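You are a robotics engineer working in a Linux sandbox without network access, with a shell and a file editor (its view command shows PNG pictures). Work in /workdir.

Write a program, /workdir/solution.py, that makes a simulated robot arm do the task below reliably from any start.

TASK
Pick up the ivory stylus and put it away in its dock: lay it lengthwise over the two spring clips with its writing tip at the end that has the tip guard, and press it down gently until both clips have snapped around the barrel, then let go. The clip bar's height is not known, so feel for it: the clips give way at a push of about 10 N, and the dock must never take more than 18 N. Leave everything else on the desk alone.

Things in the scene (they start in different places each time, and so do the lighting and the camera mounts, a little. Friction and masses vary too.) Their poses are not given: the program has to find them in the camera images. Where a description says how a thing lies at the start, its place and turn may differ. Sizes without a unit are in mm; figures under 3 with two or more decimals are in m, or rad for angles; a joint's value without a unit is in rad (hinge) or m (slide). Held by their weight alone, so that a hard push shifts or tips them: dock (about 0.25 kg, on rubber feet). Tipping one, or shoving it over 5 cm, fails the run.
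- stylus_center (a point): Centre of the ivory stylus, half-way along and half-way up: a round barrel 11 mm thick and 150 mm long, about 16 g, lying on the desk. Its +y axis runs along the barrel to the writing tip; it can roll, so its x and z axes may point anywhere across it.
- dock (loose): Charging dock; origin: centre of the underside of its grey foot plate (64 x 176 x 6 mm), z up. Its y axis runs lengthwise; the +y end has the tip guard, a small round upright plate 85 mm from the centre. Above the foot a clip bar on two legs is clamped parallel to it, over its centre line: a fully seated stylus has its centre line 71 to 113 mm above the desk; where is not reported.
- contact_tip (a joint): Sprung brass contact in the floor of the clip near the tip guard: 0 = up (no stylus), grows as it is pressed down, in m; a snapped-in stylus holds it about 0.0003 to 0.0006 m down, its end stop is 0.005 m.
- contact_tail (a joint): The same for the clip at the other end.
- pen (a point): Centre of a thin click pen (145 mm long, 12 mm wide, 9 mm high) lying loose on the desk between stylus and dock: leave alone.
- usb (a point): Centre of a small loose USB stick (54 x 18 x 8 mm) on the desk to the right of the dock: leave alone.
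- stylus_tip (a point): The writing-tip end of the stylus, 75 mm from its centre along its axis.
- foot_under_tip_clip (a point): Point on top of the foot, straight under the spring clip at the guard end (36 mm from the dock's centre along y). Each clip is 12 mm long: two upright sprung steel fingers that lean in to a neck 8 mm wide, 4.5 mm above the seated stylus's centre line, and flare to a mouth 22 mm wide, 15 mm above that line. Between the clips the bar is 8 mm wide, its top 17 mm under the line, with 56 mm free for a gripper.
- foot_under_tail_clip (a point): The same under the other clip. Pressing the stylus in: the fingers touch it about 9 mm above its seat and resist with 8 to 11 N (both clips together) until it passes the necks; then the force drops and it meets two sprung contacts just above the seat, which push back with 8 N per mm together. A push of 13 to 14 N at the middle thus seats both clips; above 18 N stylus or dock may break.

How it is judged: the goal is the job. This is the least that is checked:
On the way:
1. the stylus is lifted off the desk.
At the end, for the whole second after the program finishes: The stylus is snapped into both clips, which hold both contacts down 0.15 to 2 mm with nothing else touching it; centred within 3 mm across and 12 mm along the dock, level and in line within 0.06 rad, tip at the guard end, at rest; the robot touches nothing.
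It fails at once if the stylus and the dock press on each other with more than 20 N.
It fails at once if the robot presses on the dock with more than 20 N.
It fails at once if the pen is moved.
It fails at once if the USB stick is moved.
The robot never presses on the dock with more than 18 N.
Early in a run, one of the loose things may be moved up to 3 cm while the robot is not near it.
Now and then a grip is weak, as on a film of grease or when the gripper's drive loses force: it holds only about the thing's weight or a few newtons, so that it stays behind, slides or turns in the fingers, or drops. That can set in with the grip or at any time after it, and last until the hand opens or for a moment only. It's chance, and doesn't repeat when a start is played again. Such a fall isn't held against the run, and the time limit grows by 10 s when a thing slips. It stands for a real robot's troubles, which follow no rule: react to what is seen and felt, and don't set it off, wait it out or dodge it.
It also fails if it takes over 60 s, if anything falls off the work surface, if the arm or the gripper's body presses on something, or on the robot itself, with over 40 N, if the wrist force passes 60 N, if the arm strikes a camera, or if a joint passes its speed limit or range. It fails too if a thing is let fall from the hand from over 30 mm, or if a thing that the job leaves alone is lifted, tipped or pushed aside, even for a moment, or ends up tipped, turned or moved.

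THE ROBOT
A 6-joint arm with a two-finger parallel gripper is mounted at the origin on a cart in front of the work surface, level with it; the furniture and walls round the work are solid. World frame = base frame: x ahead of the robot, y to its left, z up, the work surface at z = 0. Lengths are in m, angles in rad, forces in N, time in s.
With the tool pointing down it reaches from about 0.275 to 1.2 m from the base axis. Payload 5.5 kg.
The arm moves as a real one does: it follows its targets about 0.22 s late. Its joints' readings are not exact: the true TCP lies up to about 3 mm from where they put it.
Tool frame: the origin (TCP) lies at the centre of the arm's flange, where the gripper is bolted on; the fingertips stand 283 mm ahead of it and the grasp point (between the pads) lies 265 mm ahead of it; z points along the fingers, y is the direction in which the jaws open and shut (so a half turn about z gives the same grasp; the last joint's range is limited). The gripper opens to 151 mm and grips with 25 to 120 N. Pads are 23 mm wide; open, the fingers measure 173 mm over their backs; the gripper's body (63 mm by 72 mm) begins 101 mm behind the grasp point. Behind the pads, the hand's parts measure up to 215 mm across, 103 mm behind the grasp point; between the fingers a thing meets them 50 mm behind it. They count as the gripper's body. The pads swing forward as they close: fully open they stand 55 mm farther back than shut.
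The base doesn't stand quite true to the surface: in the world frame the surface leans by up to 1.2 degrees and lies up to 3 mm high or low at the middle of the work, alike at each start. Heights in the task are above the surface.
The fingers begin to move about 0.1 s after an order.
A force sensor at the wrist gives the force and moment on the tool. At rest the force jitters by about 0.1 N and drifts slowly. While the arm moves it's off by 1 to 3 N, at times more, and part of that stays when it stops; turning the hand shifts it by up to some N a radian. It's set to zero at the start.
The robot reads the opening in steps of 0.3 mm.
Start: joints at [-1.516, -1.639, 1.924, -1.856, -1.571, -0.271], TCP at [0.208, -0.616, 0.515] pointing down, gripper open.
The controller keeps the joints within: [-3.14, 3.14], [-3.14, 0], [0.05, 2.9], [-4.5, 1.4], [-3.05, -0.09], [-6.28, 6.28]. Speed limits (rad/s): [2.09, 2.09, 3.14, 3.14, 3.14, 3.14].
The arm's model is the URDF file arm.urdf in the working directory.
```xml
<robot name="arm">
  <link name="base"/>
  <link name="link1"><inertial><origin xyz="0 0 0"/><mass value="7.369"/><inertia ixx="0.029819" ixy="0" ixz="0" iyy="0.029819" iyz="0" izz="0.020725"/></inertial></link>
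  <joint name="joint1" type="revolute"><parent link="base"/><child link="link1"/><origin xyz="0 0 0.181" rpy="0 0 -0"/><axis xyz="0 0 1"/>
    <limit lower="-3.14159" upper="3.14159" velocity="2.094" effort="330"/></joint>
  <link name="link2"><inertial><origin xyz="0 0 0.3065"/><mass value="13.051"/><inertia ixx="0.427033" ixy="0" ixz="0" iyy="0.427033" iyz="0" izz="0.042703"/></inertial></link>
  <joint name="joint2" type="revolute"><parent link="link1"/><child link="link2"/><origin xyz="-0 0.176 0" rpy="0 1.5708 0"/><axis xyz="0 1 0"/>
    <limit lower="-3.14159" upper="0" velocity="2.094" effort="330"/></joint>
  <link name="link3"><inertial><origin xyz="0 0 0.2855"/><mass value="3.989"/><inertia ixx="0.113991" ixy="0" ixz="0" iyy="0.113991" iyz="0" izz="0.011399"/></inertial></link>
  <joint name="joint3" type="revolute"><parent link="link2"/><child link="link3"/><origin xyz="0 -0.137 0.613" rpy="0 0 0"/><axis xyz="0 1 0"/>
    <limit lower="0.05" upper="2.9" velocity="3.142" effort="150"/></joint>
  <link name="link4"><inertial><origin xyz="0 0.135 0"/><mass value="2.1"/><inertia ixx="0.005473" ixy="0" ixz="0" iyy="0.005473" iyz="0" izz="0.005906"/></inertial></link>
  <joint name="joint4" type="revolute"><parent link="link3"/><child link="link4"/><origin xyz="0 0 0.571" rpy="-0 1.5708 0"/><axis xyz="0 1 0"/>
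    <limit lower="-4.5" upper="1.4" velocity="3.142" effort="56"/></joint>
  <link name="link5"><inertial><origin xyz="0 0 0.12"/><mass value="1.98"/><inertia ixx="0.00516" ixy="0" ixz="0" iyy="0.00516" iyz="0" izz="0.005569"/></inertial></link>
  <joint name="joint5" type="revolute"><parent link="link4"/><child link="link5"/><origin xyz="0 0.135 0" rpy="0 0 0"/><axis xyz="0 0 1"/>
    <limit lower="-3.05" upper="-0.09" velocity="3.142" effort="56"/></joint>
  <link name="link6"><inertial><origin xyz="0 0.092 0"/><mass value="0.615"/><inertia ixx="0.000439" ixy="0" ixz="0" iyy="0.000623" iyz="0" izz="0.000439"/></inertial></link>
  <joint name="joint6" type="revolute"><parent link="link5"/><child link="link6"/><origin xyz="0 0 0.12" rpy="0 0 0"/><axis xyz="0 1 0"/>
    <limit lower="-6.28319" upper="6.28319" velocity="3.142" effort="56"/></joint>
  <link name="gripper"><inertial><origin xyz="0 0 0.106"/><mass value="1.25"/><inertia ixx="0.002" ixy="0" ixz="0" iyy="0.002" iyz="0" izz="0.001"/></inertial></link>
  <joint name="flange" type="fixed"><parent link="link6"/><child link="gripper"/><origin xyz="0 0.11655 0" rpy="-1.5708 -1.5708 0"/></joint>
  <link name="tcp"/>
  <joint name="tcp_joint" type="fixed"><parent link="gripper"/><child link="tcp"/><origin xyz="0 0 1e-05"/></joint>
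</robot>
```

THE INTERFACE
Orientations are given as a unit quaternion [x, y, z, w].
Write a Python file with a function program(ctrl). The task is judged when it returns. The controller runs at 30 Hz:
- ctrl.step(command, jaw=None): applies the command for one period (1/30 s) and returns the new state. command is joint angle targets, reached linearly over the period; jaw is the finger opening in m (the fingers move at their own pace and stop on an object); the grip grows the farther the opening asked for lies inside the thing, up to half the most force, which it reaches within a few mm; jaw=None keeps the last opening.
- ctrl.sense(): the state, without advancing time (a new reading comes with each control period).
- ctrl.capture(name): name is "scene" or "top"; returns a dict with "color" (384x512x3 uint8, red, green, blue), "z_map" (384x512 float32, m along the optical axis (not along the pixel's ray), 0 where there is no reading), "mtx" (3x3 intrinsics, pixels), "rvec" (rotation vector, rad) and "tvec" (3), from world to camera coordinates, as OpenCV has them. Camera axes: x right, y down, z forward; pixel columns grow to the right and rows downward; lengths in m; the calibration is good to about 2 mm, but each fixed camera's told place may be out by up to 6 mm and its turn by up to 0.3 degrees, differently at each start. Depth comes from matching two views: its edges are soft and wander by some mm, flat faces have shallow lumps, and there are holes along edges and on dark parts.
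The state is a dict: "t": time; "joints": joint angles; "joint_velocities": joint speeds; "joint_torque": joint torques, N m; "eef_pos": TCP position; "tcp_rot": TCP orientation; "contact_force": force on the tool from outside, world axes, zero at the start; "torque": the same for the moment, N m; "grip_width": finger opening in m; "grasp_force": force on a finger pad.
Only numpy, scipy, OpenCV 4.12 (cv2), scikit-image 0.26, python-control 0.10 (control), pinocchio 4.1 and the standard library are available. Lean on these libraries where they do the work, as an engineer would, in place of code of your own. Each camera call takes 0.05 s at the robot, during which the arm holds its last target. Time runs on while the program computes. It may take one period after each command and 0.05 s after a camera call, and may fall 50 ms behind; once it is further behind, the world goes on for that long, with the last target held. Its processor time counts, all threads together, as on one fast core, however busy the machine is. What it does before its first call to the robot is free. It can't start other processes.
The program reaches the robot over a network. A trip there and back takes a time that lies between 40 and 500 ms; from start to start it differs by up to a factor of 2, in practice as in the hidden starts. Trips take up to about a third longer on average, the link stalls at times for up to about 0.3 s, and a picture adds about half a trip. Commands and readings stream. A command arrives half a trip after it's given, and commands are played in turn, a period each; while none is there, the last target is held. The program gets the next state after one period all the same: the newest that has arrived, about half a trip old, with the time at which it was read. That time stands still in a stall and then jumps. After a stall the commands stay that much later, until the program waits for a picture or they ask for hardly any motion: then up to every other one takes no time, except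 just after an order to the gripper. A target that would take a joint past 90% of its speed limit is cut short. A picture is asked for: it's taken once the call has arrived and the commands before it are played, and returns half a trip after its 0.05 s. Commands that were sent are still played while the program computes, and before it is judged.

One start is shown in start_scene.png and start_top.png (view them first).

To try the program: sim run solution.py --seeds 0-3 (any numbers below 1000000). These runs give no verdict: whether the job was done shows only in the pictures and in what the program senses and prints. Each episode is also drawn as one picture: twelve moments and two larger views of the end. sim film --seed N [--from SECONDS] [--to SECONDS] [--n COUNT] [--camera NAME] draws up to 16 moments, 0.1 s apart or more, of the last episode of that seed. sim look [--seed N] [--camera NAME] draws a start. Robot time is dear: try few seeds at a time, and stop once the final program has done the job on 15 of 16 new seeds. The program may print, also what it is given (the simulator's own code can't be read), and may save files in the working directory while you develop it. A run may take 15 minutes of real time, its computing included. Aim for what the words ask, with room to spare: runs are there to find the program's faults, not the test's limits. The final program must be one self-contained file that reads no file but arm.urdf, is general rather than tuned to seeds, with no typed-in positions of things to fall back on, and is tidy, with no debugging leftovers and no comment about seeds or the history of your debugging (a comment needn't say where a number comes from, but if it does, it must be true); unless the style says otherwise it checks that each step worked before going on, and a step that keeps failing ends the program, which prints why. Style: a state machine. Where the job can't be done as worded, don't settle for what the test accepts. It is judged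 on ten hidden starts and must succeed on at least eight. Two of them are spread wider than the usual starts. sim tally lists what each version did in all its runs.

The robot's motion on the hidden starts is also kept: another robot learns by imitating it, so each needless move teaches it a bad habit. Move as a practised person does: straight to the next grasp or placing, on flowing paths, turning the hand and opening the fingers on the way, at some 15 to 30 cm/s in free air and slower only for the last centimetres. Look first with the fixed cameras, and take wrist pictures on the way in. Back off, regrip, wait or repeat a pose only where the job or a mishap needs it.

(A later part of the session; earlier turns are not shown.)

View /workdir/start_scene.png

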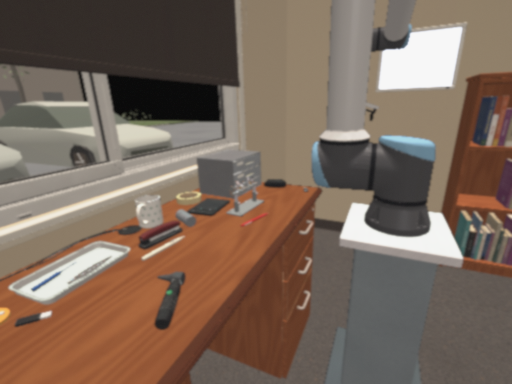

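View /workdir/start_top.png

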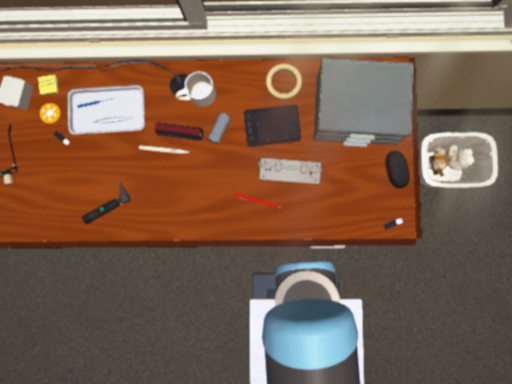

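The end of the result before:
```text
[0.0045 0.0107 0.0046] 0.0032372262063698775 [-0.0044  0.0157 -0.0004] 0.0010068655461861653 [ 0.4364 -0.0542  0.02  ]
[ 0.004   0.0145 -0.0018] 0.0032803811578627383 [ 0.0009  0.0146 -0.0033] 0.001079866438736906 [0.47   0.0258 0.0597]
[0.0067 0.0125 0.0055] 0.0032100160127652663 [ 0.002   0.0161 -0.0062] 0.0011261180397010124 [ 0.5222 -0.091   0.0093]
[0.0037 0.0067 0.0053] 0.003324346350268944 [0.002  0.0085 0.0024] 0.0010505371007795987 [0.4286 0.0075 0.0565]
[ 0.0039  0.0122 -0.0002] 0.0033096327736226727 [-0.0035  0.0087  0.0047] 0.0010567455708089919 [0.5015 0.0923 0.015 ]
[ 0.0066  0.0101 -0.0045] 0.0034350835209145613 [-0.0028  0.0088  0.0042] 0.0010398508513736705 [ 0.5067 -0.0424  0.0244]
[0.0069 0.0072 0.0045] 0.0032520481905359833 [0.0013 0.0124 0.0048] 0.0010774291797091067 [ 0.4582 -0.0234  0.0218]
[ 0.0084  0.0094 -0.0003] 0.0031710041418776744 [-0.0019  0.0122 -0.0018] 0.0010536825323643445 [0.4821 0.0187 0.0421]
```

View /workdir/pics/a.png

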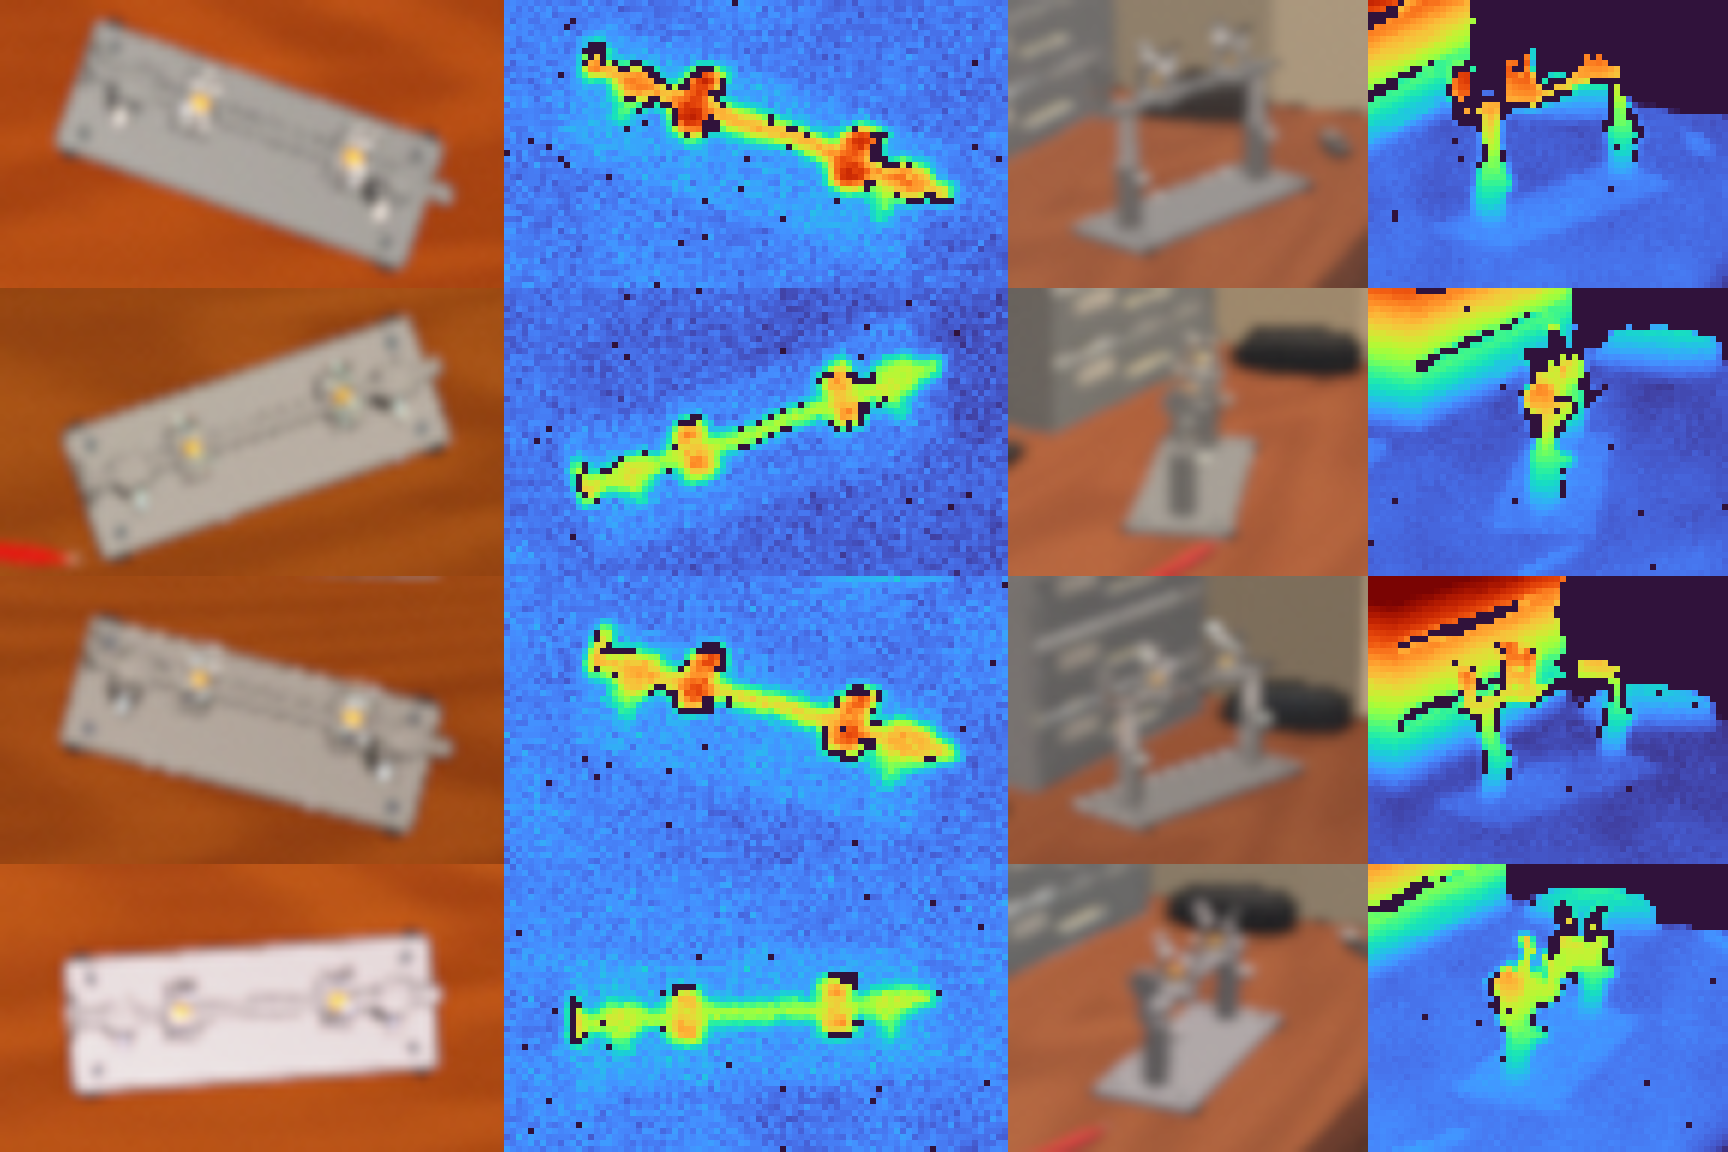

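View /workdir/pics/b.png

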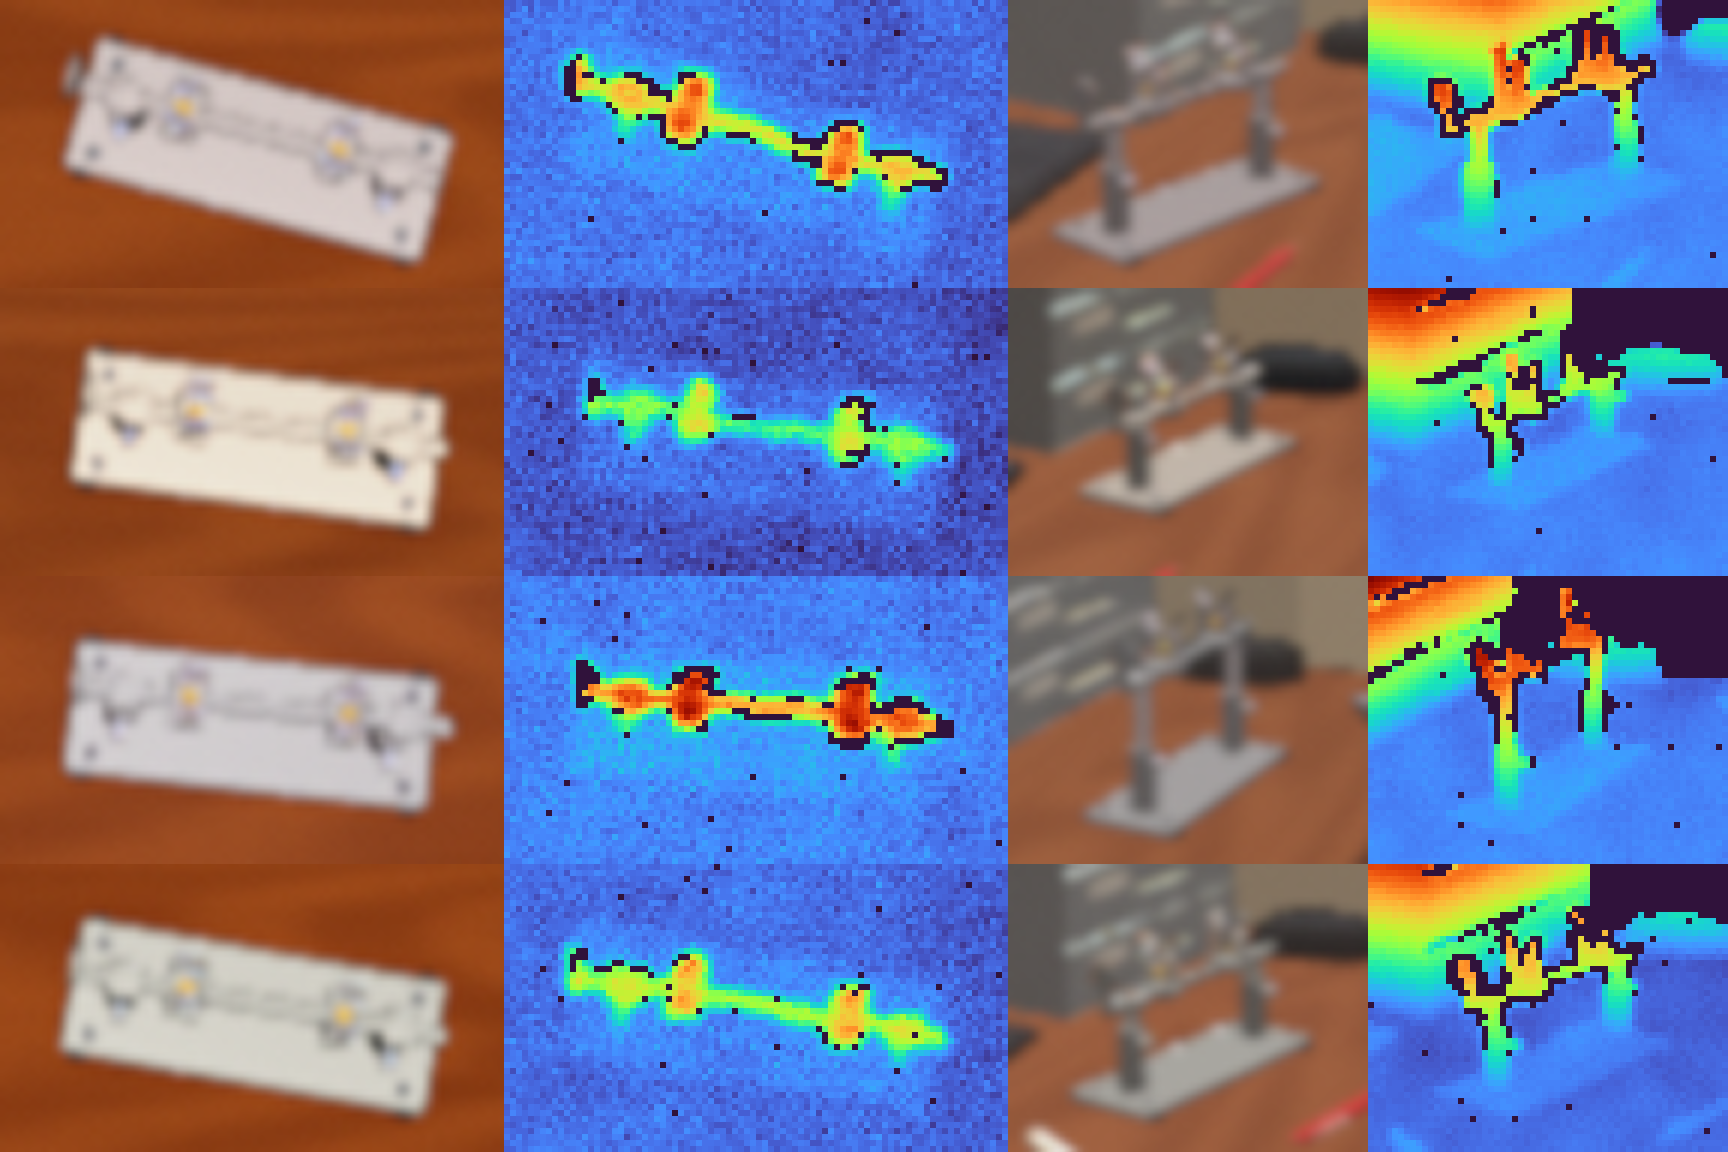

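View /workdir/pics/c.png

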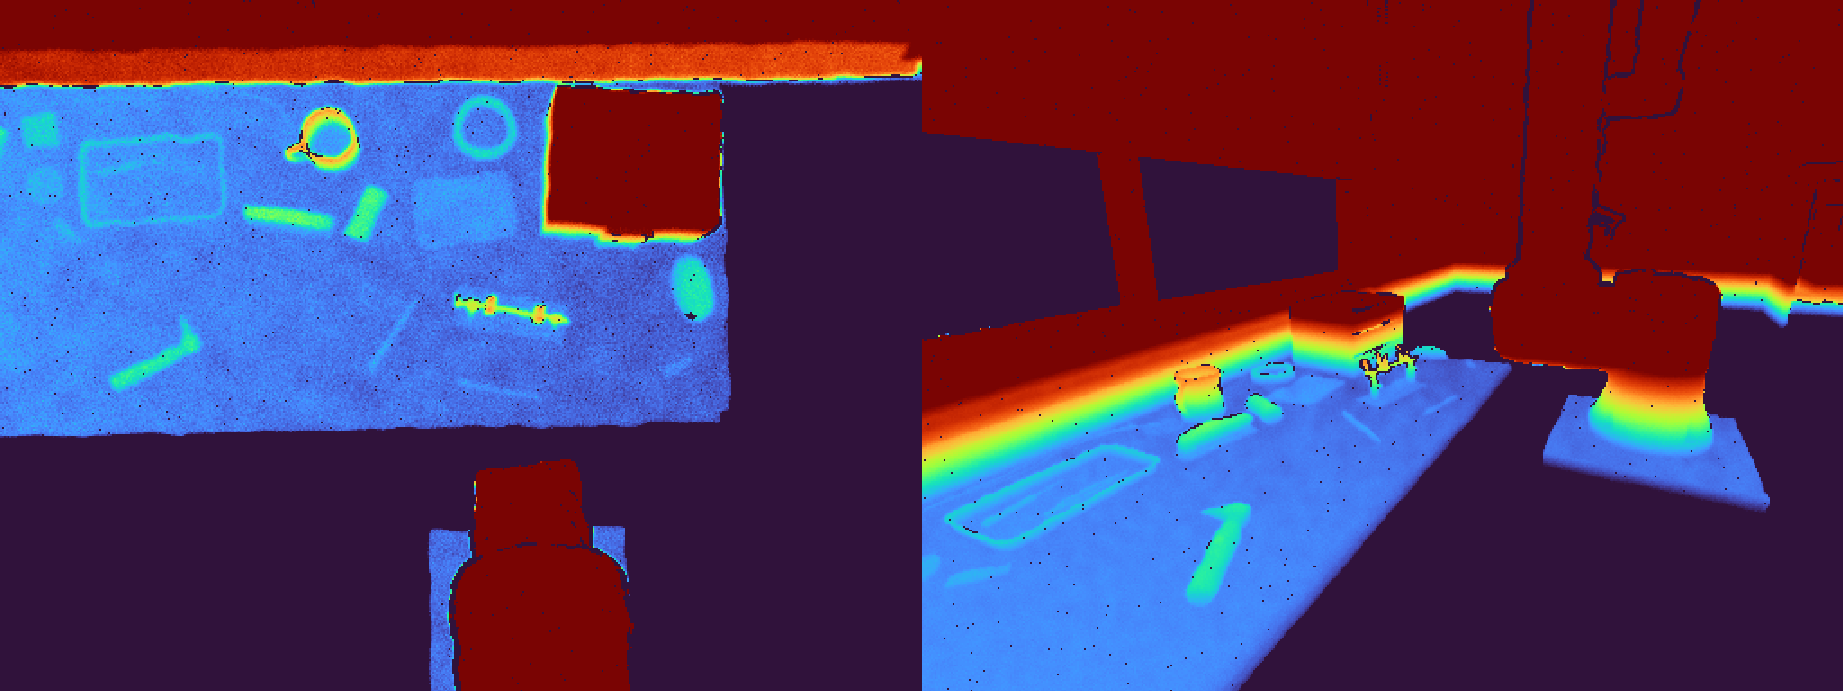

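```bash
cd /workdir; cat > p0.py <<'E'
import pickle,numpy as np,cv2
from scipy.spatial.transform import Rotation as Rot
np.set_printoptions(precision=4,suppress=True,linewidth=160)
class View:
    def __init__(s,c):
        s.K=np.array(c['mtx']);s.R=cv2.Rodrigues(np.array(c['rvec']))[0];s.C=-s.R.T@np.array(c['tvec']).ravel()
        s.rgb=c['color'].astype('f4');s.z=c['z_map']
    def cloud(s):
        K=s.K;v,u=np.mgrid[:384,:512];z=s.z
        P=np.stack([(u-K[0,2])/K[0,0]*z,(v-K[1,2])/K[1,1]*z,z],-1)@s.R+s.C;P[z==0]=np.nan;return P
    def proj(s,P):
        q=(P-s.C)@s.R.T@s.K.T;return q[...,:2]/q[...,2:]
    def samp(s,P,im=None):
        uv=s.proj(P).astype('f4');return cv2.remap(s.rgb if im is None else im,uv[...,0],uv[...,1],cv2.INTER_CUBIC)
    def plane(s):
        X=s.cloud();c=s.rgb;wood=(c[...,0]>1.7*c[...,2])&(c[...,0]>1.2*c[...,1])
        wood=cv2.erode(wood.astype('u1'),np.ones((5,5)))>0
        p=X[wood&(abs(X[...,2])<.03)&(X[...,0]>.3)&(abs(X[...,1]-.15)<.5)]
        for it in range(4):
            A=np.c_[p[:,0]-.48,p[:,1]-.15,np.ones(len(p))];co=np.linalg.lstsq(A,p[:,2],rcond=None)[0];r=A@co-p[:,2];p=p[abs(r)<2.5*r.std()]
        return co
    def level(s):
        co=s.plane();n=np.array([-co[0],-co[1],1]);n/=np.linalg.norm(n)
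        Q=Rot.align_vectors([[0,0,1]],[n])[0].as_matrix();o=np.array([.48,.15,co[2]])
        s.C=Q@(s.C-o)+[.48,.15,0];s.R=s.R@Q.T;return co
def grid(c,yaw,xs,ys,z):
    ey=np.array([np.cos(yaw),np.sin(yaw),0]);ex=np.array([ey[1],-ey[0],0])
    return np.array([c[0],c[1],z])+xs[:,None,None]*ex+ys[None,:,None]*ey
def blobs(v):
    xs=np.arange(.25,.8,.002);ys=np.arange(-.4,.7,.002);G=np.stack([*np.meshgrid(xs,ys,indexing='ij'),np.full((len(xs),len(ys)),.006)],-1)
    im=v.samp(G);m=(im[...,2]>.5*im[...,0])&(im[...,2]>75)
    n,l=cv2.connectedComponents(m.astype('u1'));out={}
    for i in range(1,n):
        p=G[l==i][:,:2]
        if len(p)<100:continue
        c=p.mean(0);w,V=np.linalg.eigh(np.cov(p.T));W,L=np.sqrt(12*w);yaw=np.arctan2(V[1,1],V[0,1])%np.pi
        if .12<L<.17 and W<.02:out['s']=(c,yaw,L,W)
        if .16<L<.19 and .055<W<.075:out['d']=(c,yaw,L,W)
    return out
if __name__=='__main__':
  rows=[];cos=[];dk=[]
  for i in range(8):
    d=pickle.load(open(f'data/s{i}.pkl','rb'));t=View(d['top',0]);s=View(d['scene',0]);cos.append(np.r_[t.level(),s.level()]);b=blobs(t);print(cos[-1],b, blobs(s).get('s'))
    g=grid(*b['s'][:2],np.arange(-.025,.025,.0003),np.arange(-.1,.1,.0003),.0055)
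    rows.append(np.hstack([t.samp(g),s.samp(g)]))
    c,yaw=b['d'][:2];P=t.cloud();ey=np.array([np.cos(yaw),np.sin(yaw)]);ex=np.array([ey[1],-ey[0]])
    ims=[]
    for v in (t,s):
      P=np.vstack([ (lambda w:(w.level(),w.cloud())[1])(View(d['top' if v is t else 'scene',k])).reshape(-1,3) for k in range(3)])
      x=(P[:,:2]-c)@ex;y=(P[:,:2]-c)@ey;m=(abs(x)<.035)&(abs(y)<.12)&(P[:,2]<.15)
      im=np.zeros((220,600,3),'u1')
      for a,bb,cc in zip(x[m],y[m],P[m,2]):cv2.circle(im,(int(300+bb*2500),int(210-cc*1500)),1,(255,255,255) if abs(a)<.006 else (0,0,255) if a>0 else (0,255,0),-1)
      ims.append(im)
    dk.append(np.hstack(ims))
  print(np.mean(cos,0),np.std(cos,0))
  cv2.imwrite('pics/a.png',np.vstack(rows)[...,::-1]);cv2.imwrite('pics/b.png',np.vstack(dk))
E
python p0.py
```

View /workdir/pics/a.png

View /workdir/pics/b.png

```text
[-0.001   0.011   0.0057 -0.0039  0.0154  0.0019] {'s': (array([0.5352, 0.2886]), np.float64(1.0597444194777916), np.float64(0.14171560901119243), np.float64(0.012991422626624385)), 'd': (array([ 0.5454, -0.3661]), np.float64(3.115785919389558), np.float64(0.1647748332355259), np.float64(0.06960287155751806))} None
[-0.0017  0.015  -0.0002  0.0004  0.0147 -0.0013] {'s': (array([0.3824, 0.3413]), np.float64(2.975332820309389), np.float64(0.14388214067162158), np.float64(0.012932641785484167)), 'd': (array([ 0.5426, -0.3638]), np.float64(3.116201122148162), np.float64(0.16540935712527752), np.float64(0.07447340507509355))} None
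[ 0.0007  0.0133  0.0069  0.0003  0.016  -0.004 ] {'s': (array([0.4766, 0.3123]), np.float64(0.6543550995590364), np.float64(0.14348732794256117), np.float64(0.013632941959099048)), 'd': (array([ 0.5214, -0.0895]), np.float64(1.2898621773790495), np.float64(0.17819375882011645), np.float64(0.06628761771459618))} None
[-0.0027  0.0074  0.0057  0.0016  0.0086  0.0035] {'s': (array([0.5118, 0.3686]), np.float64(0.5790962882395796), np.float64(0.1419366880443355), np.float64(0.013122178986254352)), 'd': (array([ 0.546 , -0.3702]), np.float64(3.1097670837608575), np.float64(0.16151692980663435), np.float64(0.0600790617422995))} None
[-0.0028  0.0126  0.001  -0.0038  0.0091  0.0058] {'d': (array([0.5013, 0.0917]), np.float64(1.2675690026087554), np.float64(0.18069341733134126), np.float64(0.06743302762820384)), 's': (array([0.5242, 0.4639]), np.float64(3.130288285662791), np.float64(0.1448990217955134), np.float64(0.014570986863936678))} (array([0.2564, 0.1307]), np.float64(1.5768405051296113), np.float64(0.13950179414394592), np.float64(0.018358137493672985))
[-0.0002  0.0109 -0.0037 -0.0024  0.0087  0.0054] {'d': (array([ 0.5077, -0.0463]), np.float64(1.4173313653439692), np.float64(0.18018156818966516), np.float64(0.06838430789526859)), 's': (array([0.475 , 0.3704]), np.float64(1.4720795372662496), np.float64(0.14661525978661424), np.float64(0.015635413610759458))} (array([0.2564, 0.1414]), np.float64(1.5731732633599098), np.float64(0.1329931904329488), np.float64(0.01833864299411593))
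[0.0001 0.0082 0.005  0.0014 0.0126 0.0064] {'d': (array([ 0.4582, -0.0231]), np.float64(1.4865909344024024), np.float64(0.18080318853870583), np.float64(0.06811534476831238)), 's': (array([0.4961, 0.4028]), np.float64(2.121383671382304), np.float64(0.1442405136388634), np.float64(0.015212489360086392))} (array([0.5051, 0.4041]), np.float64(2.12984968202146), np.float64(0.154231740346246), np.float64(0.0180120033471835))
[ 0.003   0.0102  0.0005 -0.002   0.0124 -0.0002] {'s': (array([0.4523, 0.2062]), np.float64(2.5636703261223905), np.float64(0.1420979566726616), np.float64(0.015214582557572208)), 'd': (array([0.4832, 0.017 ]), np.float64(1.3835704429830453), np.float64(0.18016075240505294), np.float64(0.06772716094375605))} None
[-0.0006  0.0111  0.0026 -0.0011  0.0122  0.0022] [0.0018 0.0024 0.0035 0.0021 0.0029 0.0035]
[ WARN:0@5.044] global loadsave.cpp:1063 imwrite_ Unsupported depth image for selected encoder is fallbacked to CV_8U.
```

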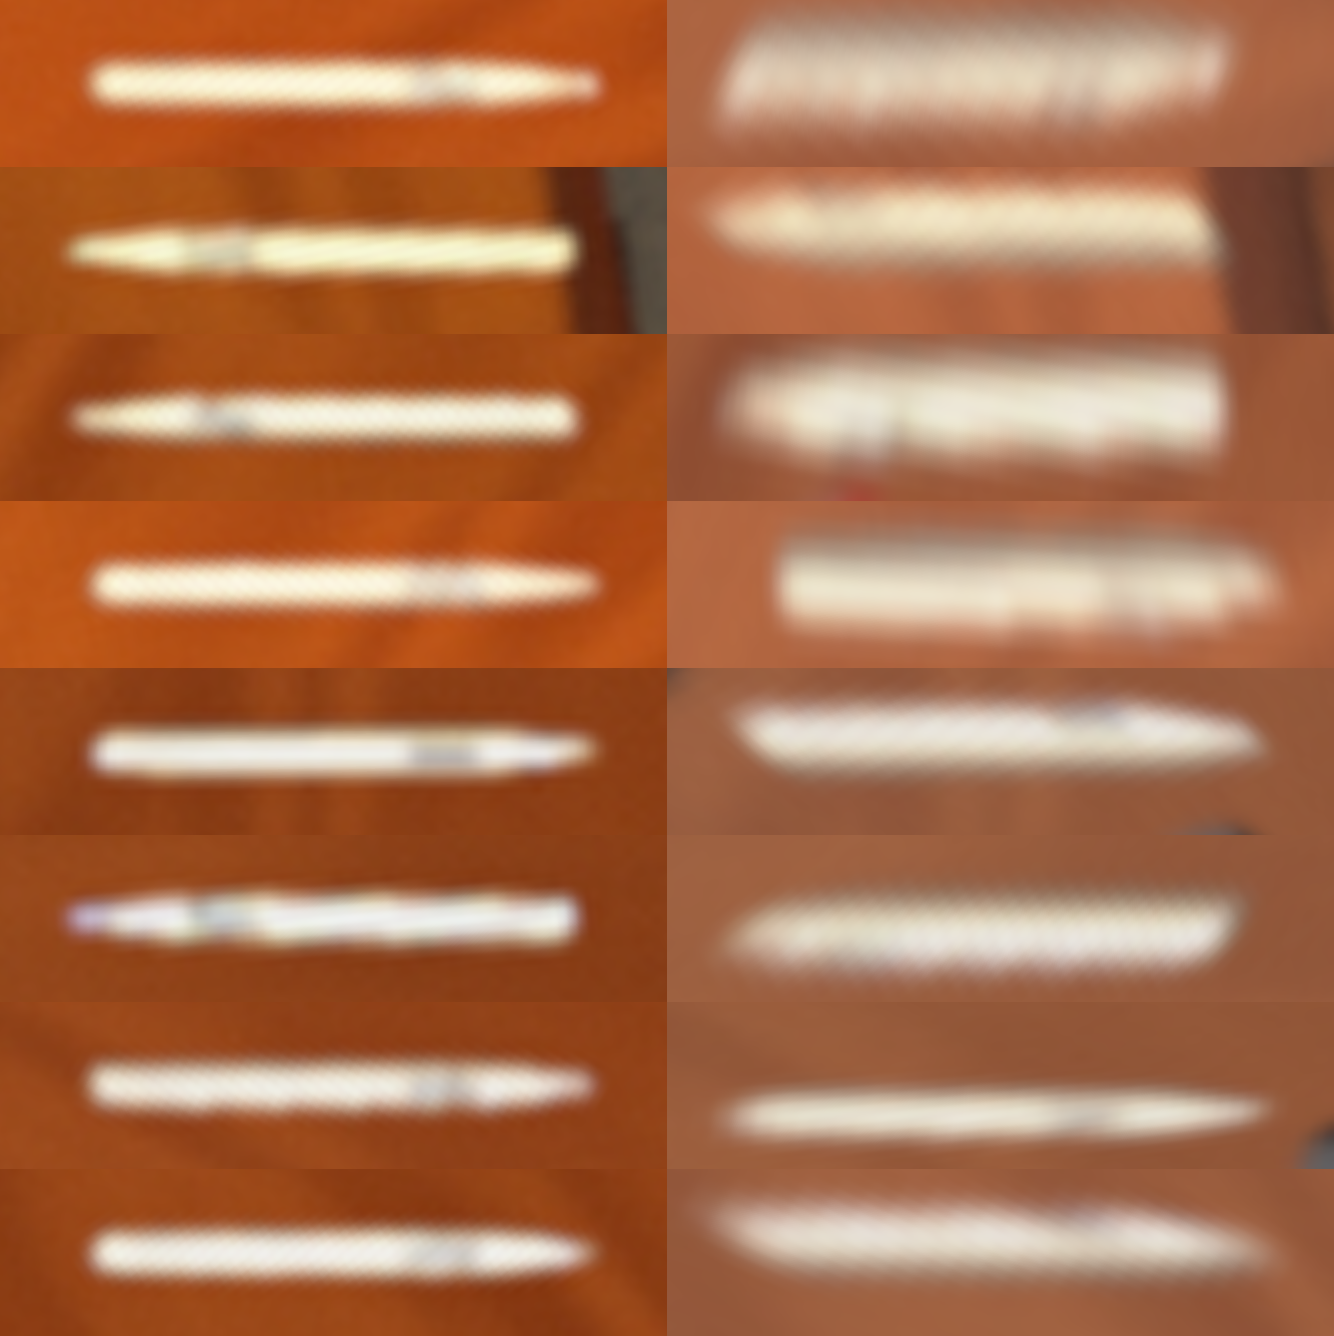

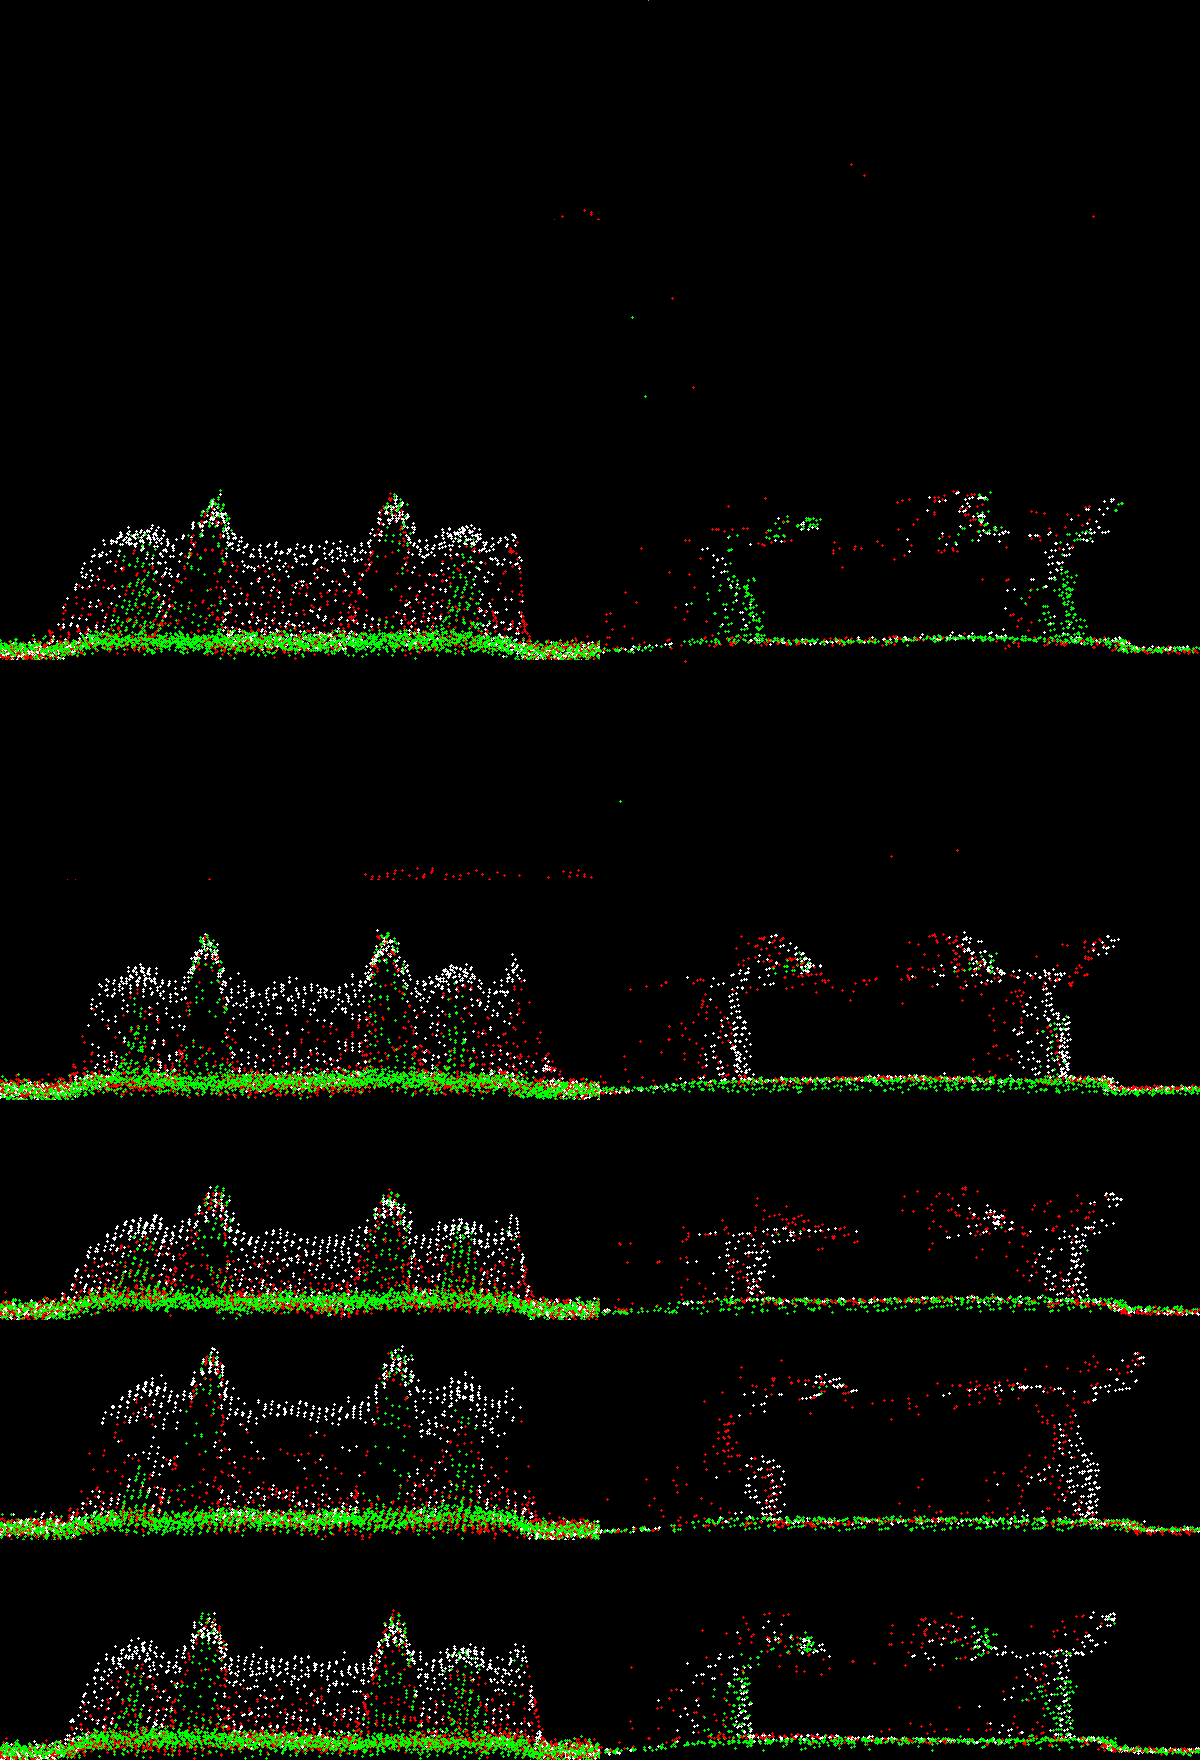

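```bash
cd /workdir; python - <<'E'
s=open('p0.py').read().split("if __name__")[0]
s=s.replace("if .16<L<.19 and .055<W<.075:","if .16<L<.19 and .055<W<.075 and abs(np.nanmedian(v.samp(G,v.cloud()[...,2].astype('f4'))[l==i]))<.05:")
open('pbase.py','w').write(s)
open('ex1.py','w').write(s+'''
import pinocchio as pin,time
M=pin.buildModelFromUrdf('arm.urdf');Dm=M.createData();F=M.getFrameId('tcp')
def ik(q,p,R):
    q=q.copy()
    for _ in range(6):
        pin.framesForwardKinematics(M,Dm,q);T=Dm.oMf[F];e=np.r_[p-T.translation,pin.log3(R@T.rotation.T)]
        if abs(e).max()<1e-7:break
        q+=np.linalg.solve(pin.computeFrameJacobian(M,Dm,q,F,pin.LOCAL_WORLD_ALIGNED),e)
    return q
def program(ctrl):
    log=[];pics={};st=ctrl.sense();S=dict(q=np.array(st['joints']),ph='')
    def cap(n):
        for c in('top','scene'):pics[n,c]=ctrl.capture(c)
        pics[n,'s']=ctrl.sense()
    cap('start');t=View(pics['start','top']);co=t.level();b=blobs(t);co=np.array([-.001,.0115,.0022])
    n=np.array([-co[0],-co[1],1]);n/=np.linalg.norm(n);Q=Rot.align_vectors([n],[[0,0,1]])[0].as_matrix()
    def send(x,jaw=None):
        a=x[3];ex=np.array([np.cos(a),np.sin(a),0]);ez=np.array([0,0,-1.]);R=Q@np.c_[ex,np.cross(ez,ex),ez]
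        p=Q@(x[:3]+[0,0,.283]-np.array([.48,.15,0]))+[.48,.15,co[2]]
        S['q']=ik(S['q'],p,R);s=ctrl.step(S['q'],jaw);S['x']=x;log.append(dict(s,cmd=p,x=x.copy(),ph=S['ph'],qc=S['q']));return s
    def move(x,T,jaw=None):
        x0=S['x'];x=np.array(x,float);N=int(T*30)
        for k in range(1,N+1):
            u=k/N;send(x0+(x-x0)*(10*u**3-15*u**4+6*u**5),jaw)
    def hold(T,jaw=None):
        for k in range(int(T*30)):s=send(S['x'],jaw)
        return s
    R=Rot.from_quat(st['tcp_rot']).as_matrix();a0=np.arctan2(R[1,0],R[0,0])
    S['x']=np.r_[Q.T@(st['eef_pos']-np.array([.48,.15,co[2]]))+[.48,.15,-.283],a0]
    c,yaw=b['s'][:2];g=t.samp(grid(c,yaw,np.arange(-.01,.01,.001),np.array([-.062,.062]),.0055))[...,2].sum(0)
    if g[1]>g[0]:yaw+=np.pi
    dc,dy=b['d'][:2];P=t.cloud().reshape(-1,3);m=np.linalg.norm(P[:,:2]-dc,axis=1)<.045;h=np.sort(P[m,2])[-10]-.011
    turn=(dy-yaw+np.pi)%(2*np.pi)-np.pi;a=(yaw-a0-1+np.pi/2)%np.pi-np.pi/2+a0+1
    c=c+.004*np.array([np.cos(yaw),np.sin(yaw)])
    print(b,h,turn)
    try:
        S['ph']='go';move([*c,.18,a],4.5,.04);move([*c,.05,a],1);hold(.6);cap('pre')
        move([*c,.008,a],1);f0=hold(.8)['contact_force'];S['ph']='desk'
        while S['x'][2]>-.012:
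            s=send(S['x']-[0,0,.004/30,0])
            if s['contact_force'][2]-f0[2]>4:break
        zt=S['x'][2]+.004*.45;hold(.7);print('touch',zt)
        S['ph']='up';move([*c,zt+.004,a],.5);hold(.5);cap('down')
        S['ph']='close';print(hold(1.5,0.0)['grip_width']);cap('grip')
        S['ph']='lift';move([*c,.15,a],1.2);hold(.5);cap('lift')
        S['ph']='carry';move([*dc,.15,a+turn],2.5);move([*dc,h+.035,a+turn],.8);hold(.6);cap('hover')
        move([*dc,h+.02,a+turn],.6);f0=hold(.8)['contact_force'];S['ph']='press'
        while S['x'][2]>h-.012:
            s=send(S['x']-[0,0,.003/30,0]);d=s['contact_force']-f0
            if d[2]>11.5 or np.linalg.norm(d[:2])>5:break
        hold(.7);cap('pressed');S['ph']='open';hold(1,.035);move(S['x']+[0,0,.07,0],1);hold(.5);cap('end')
    finally:
        name='data/e%d.pkl'%(time.time()*1000);pickle.dump(dict(log=log,pics=pics),open(name,'wb'));print(name)
''')
E
sim run ex1.py --seeds 2-3; ls pics
```

```text
seed 2: stopped at 12.17 s: the force at the wrist passed 60 N (12.17 s, 0.12 s of it while the program computed)
  peaks (forces smoothed over 0.04 s; joint_speed as a share of its limit): {'wrist_N': 60.31, 'joint_speed': 0.51}
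  printed:
    {'s': (array([0.4766, 0.3123]), np.float64(0.6543550995590364), np.float64(0.14348732794256117), np.float64(0.013632941959099048)), 'd': (array([ 0.5214, -0.0895]), np.float64(1.2898621773790495), np.float64(0.17819375882011645), np.float64(0.06628761771459618))} 0.08728570837406736 -2.50608557576978
    data/e1799218178147.pkl
seed 3: ran (35.59 s, 0.25 s of it while the program computed)
  peaks (forces smoothed over 0.04 s; joint_speed as a share of its limit): {'wrist_N': 55.86, 'joint_speed': 0.54}
  printed:
    {'s': (array([0.5118, 0.3686]), np.float64(0.5790962882395796), np.float64(0.1419366880443355), np.float64(0.013122178986254352)), 'd': (array([0.4299, 0.0068]), np.float64(1.6305464141328045), np.float64(0.1788951083470657), np.float64(0.06735112726375625))} 0.06612723298100377 1.0514501258932247
    touch -0.0002000000000000029
    0.004734
    data/e1799218248826.pkl
seed 2 drawn, picture: /workdir/pics/film_10_2.png
seed 3 drawn, picture: /workdir/pics/film_10_3.png
2 run
a.png
b.png
c.png
film_10_2.png
film_10_3.png
```

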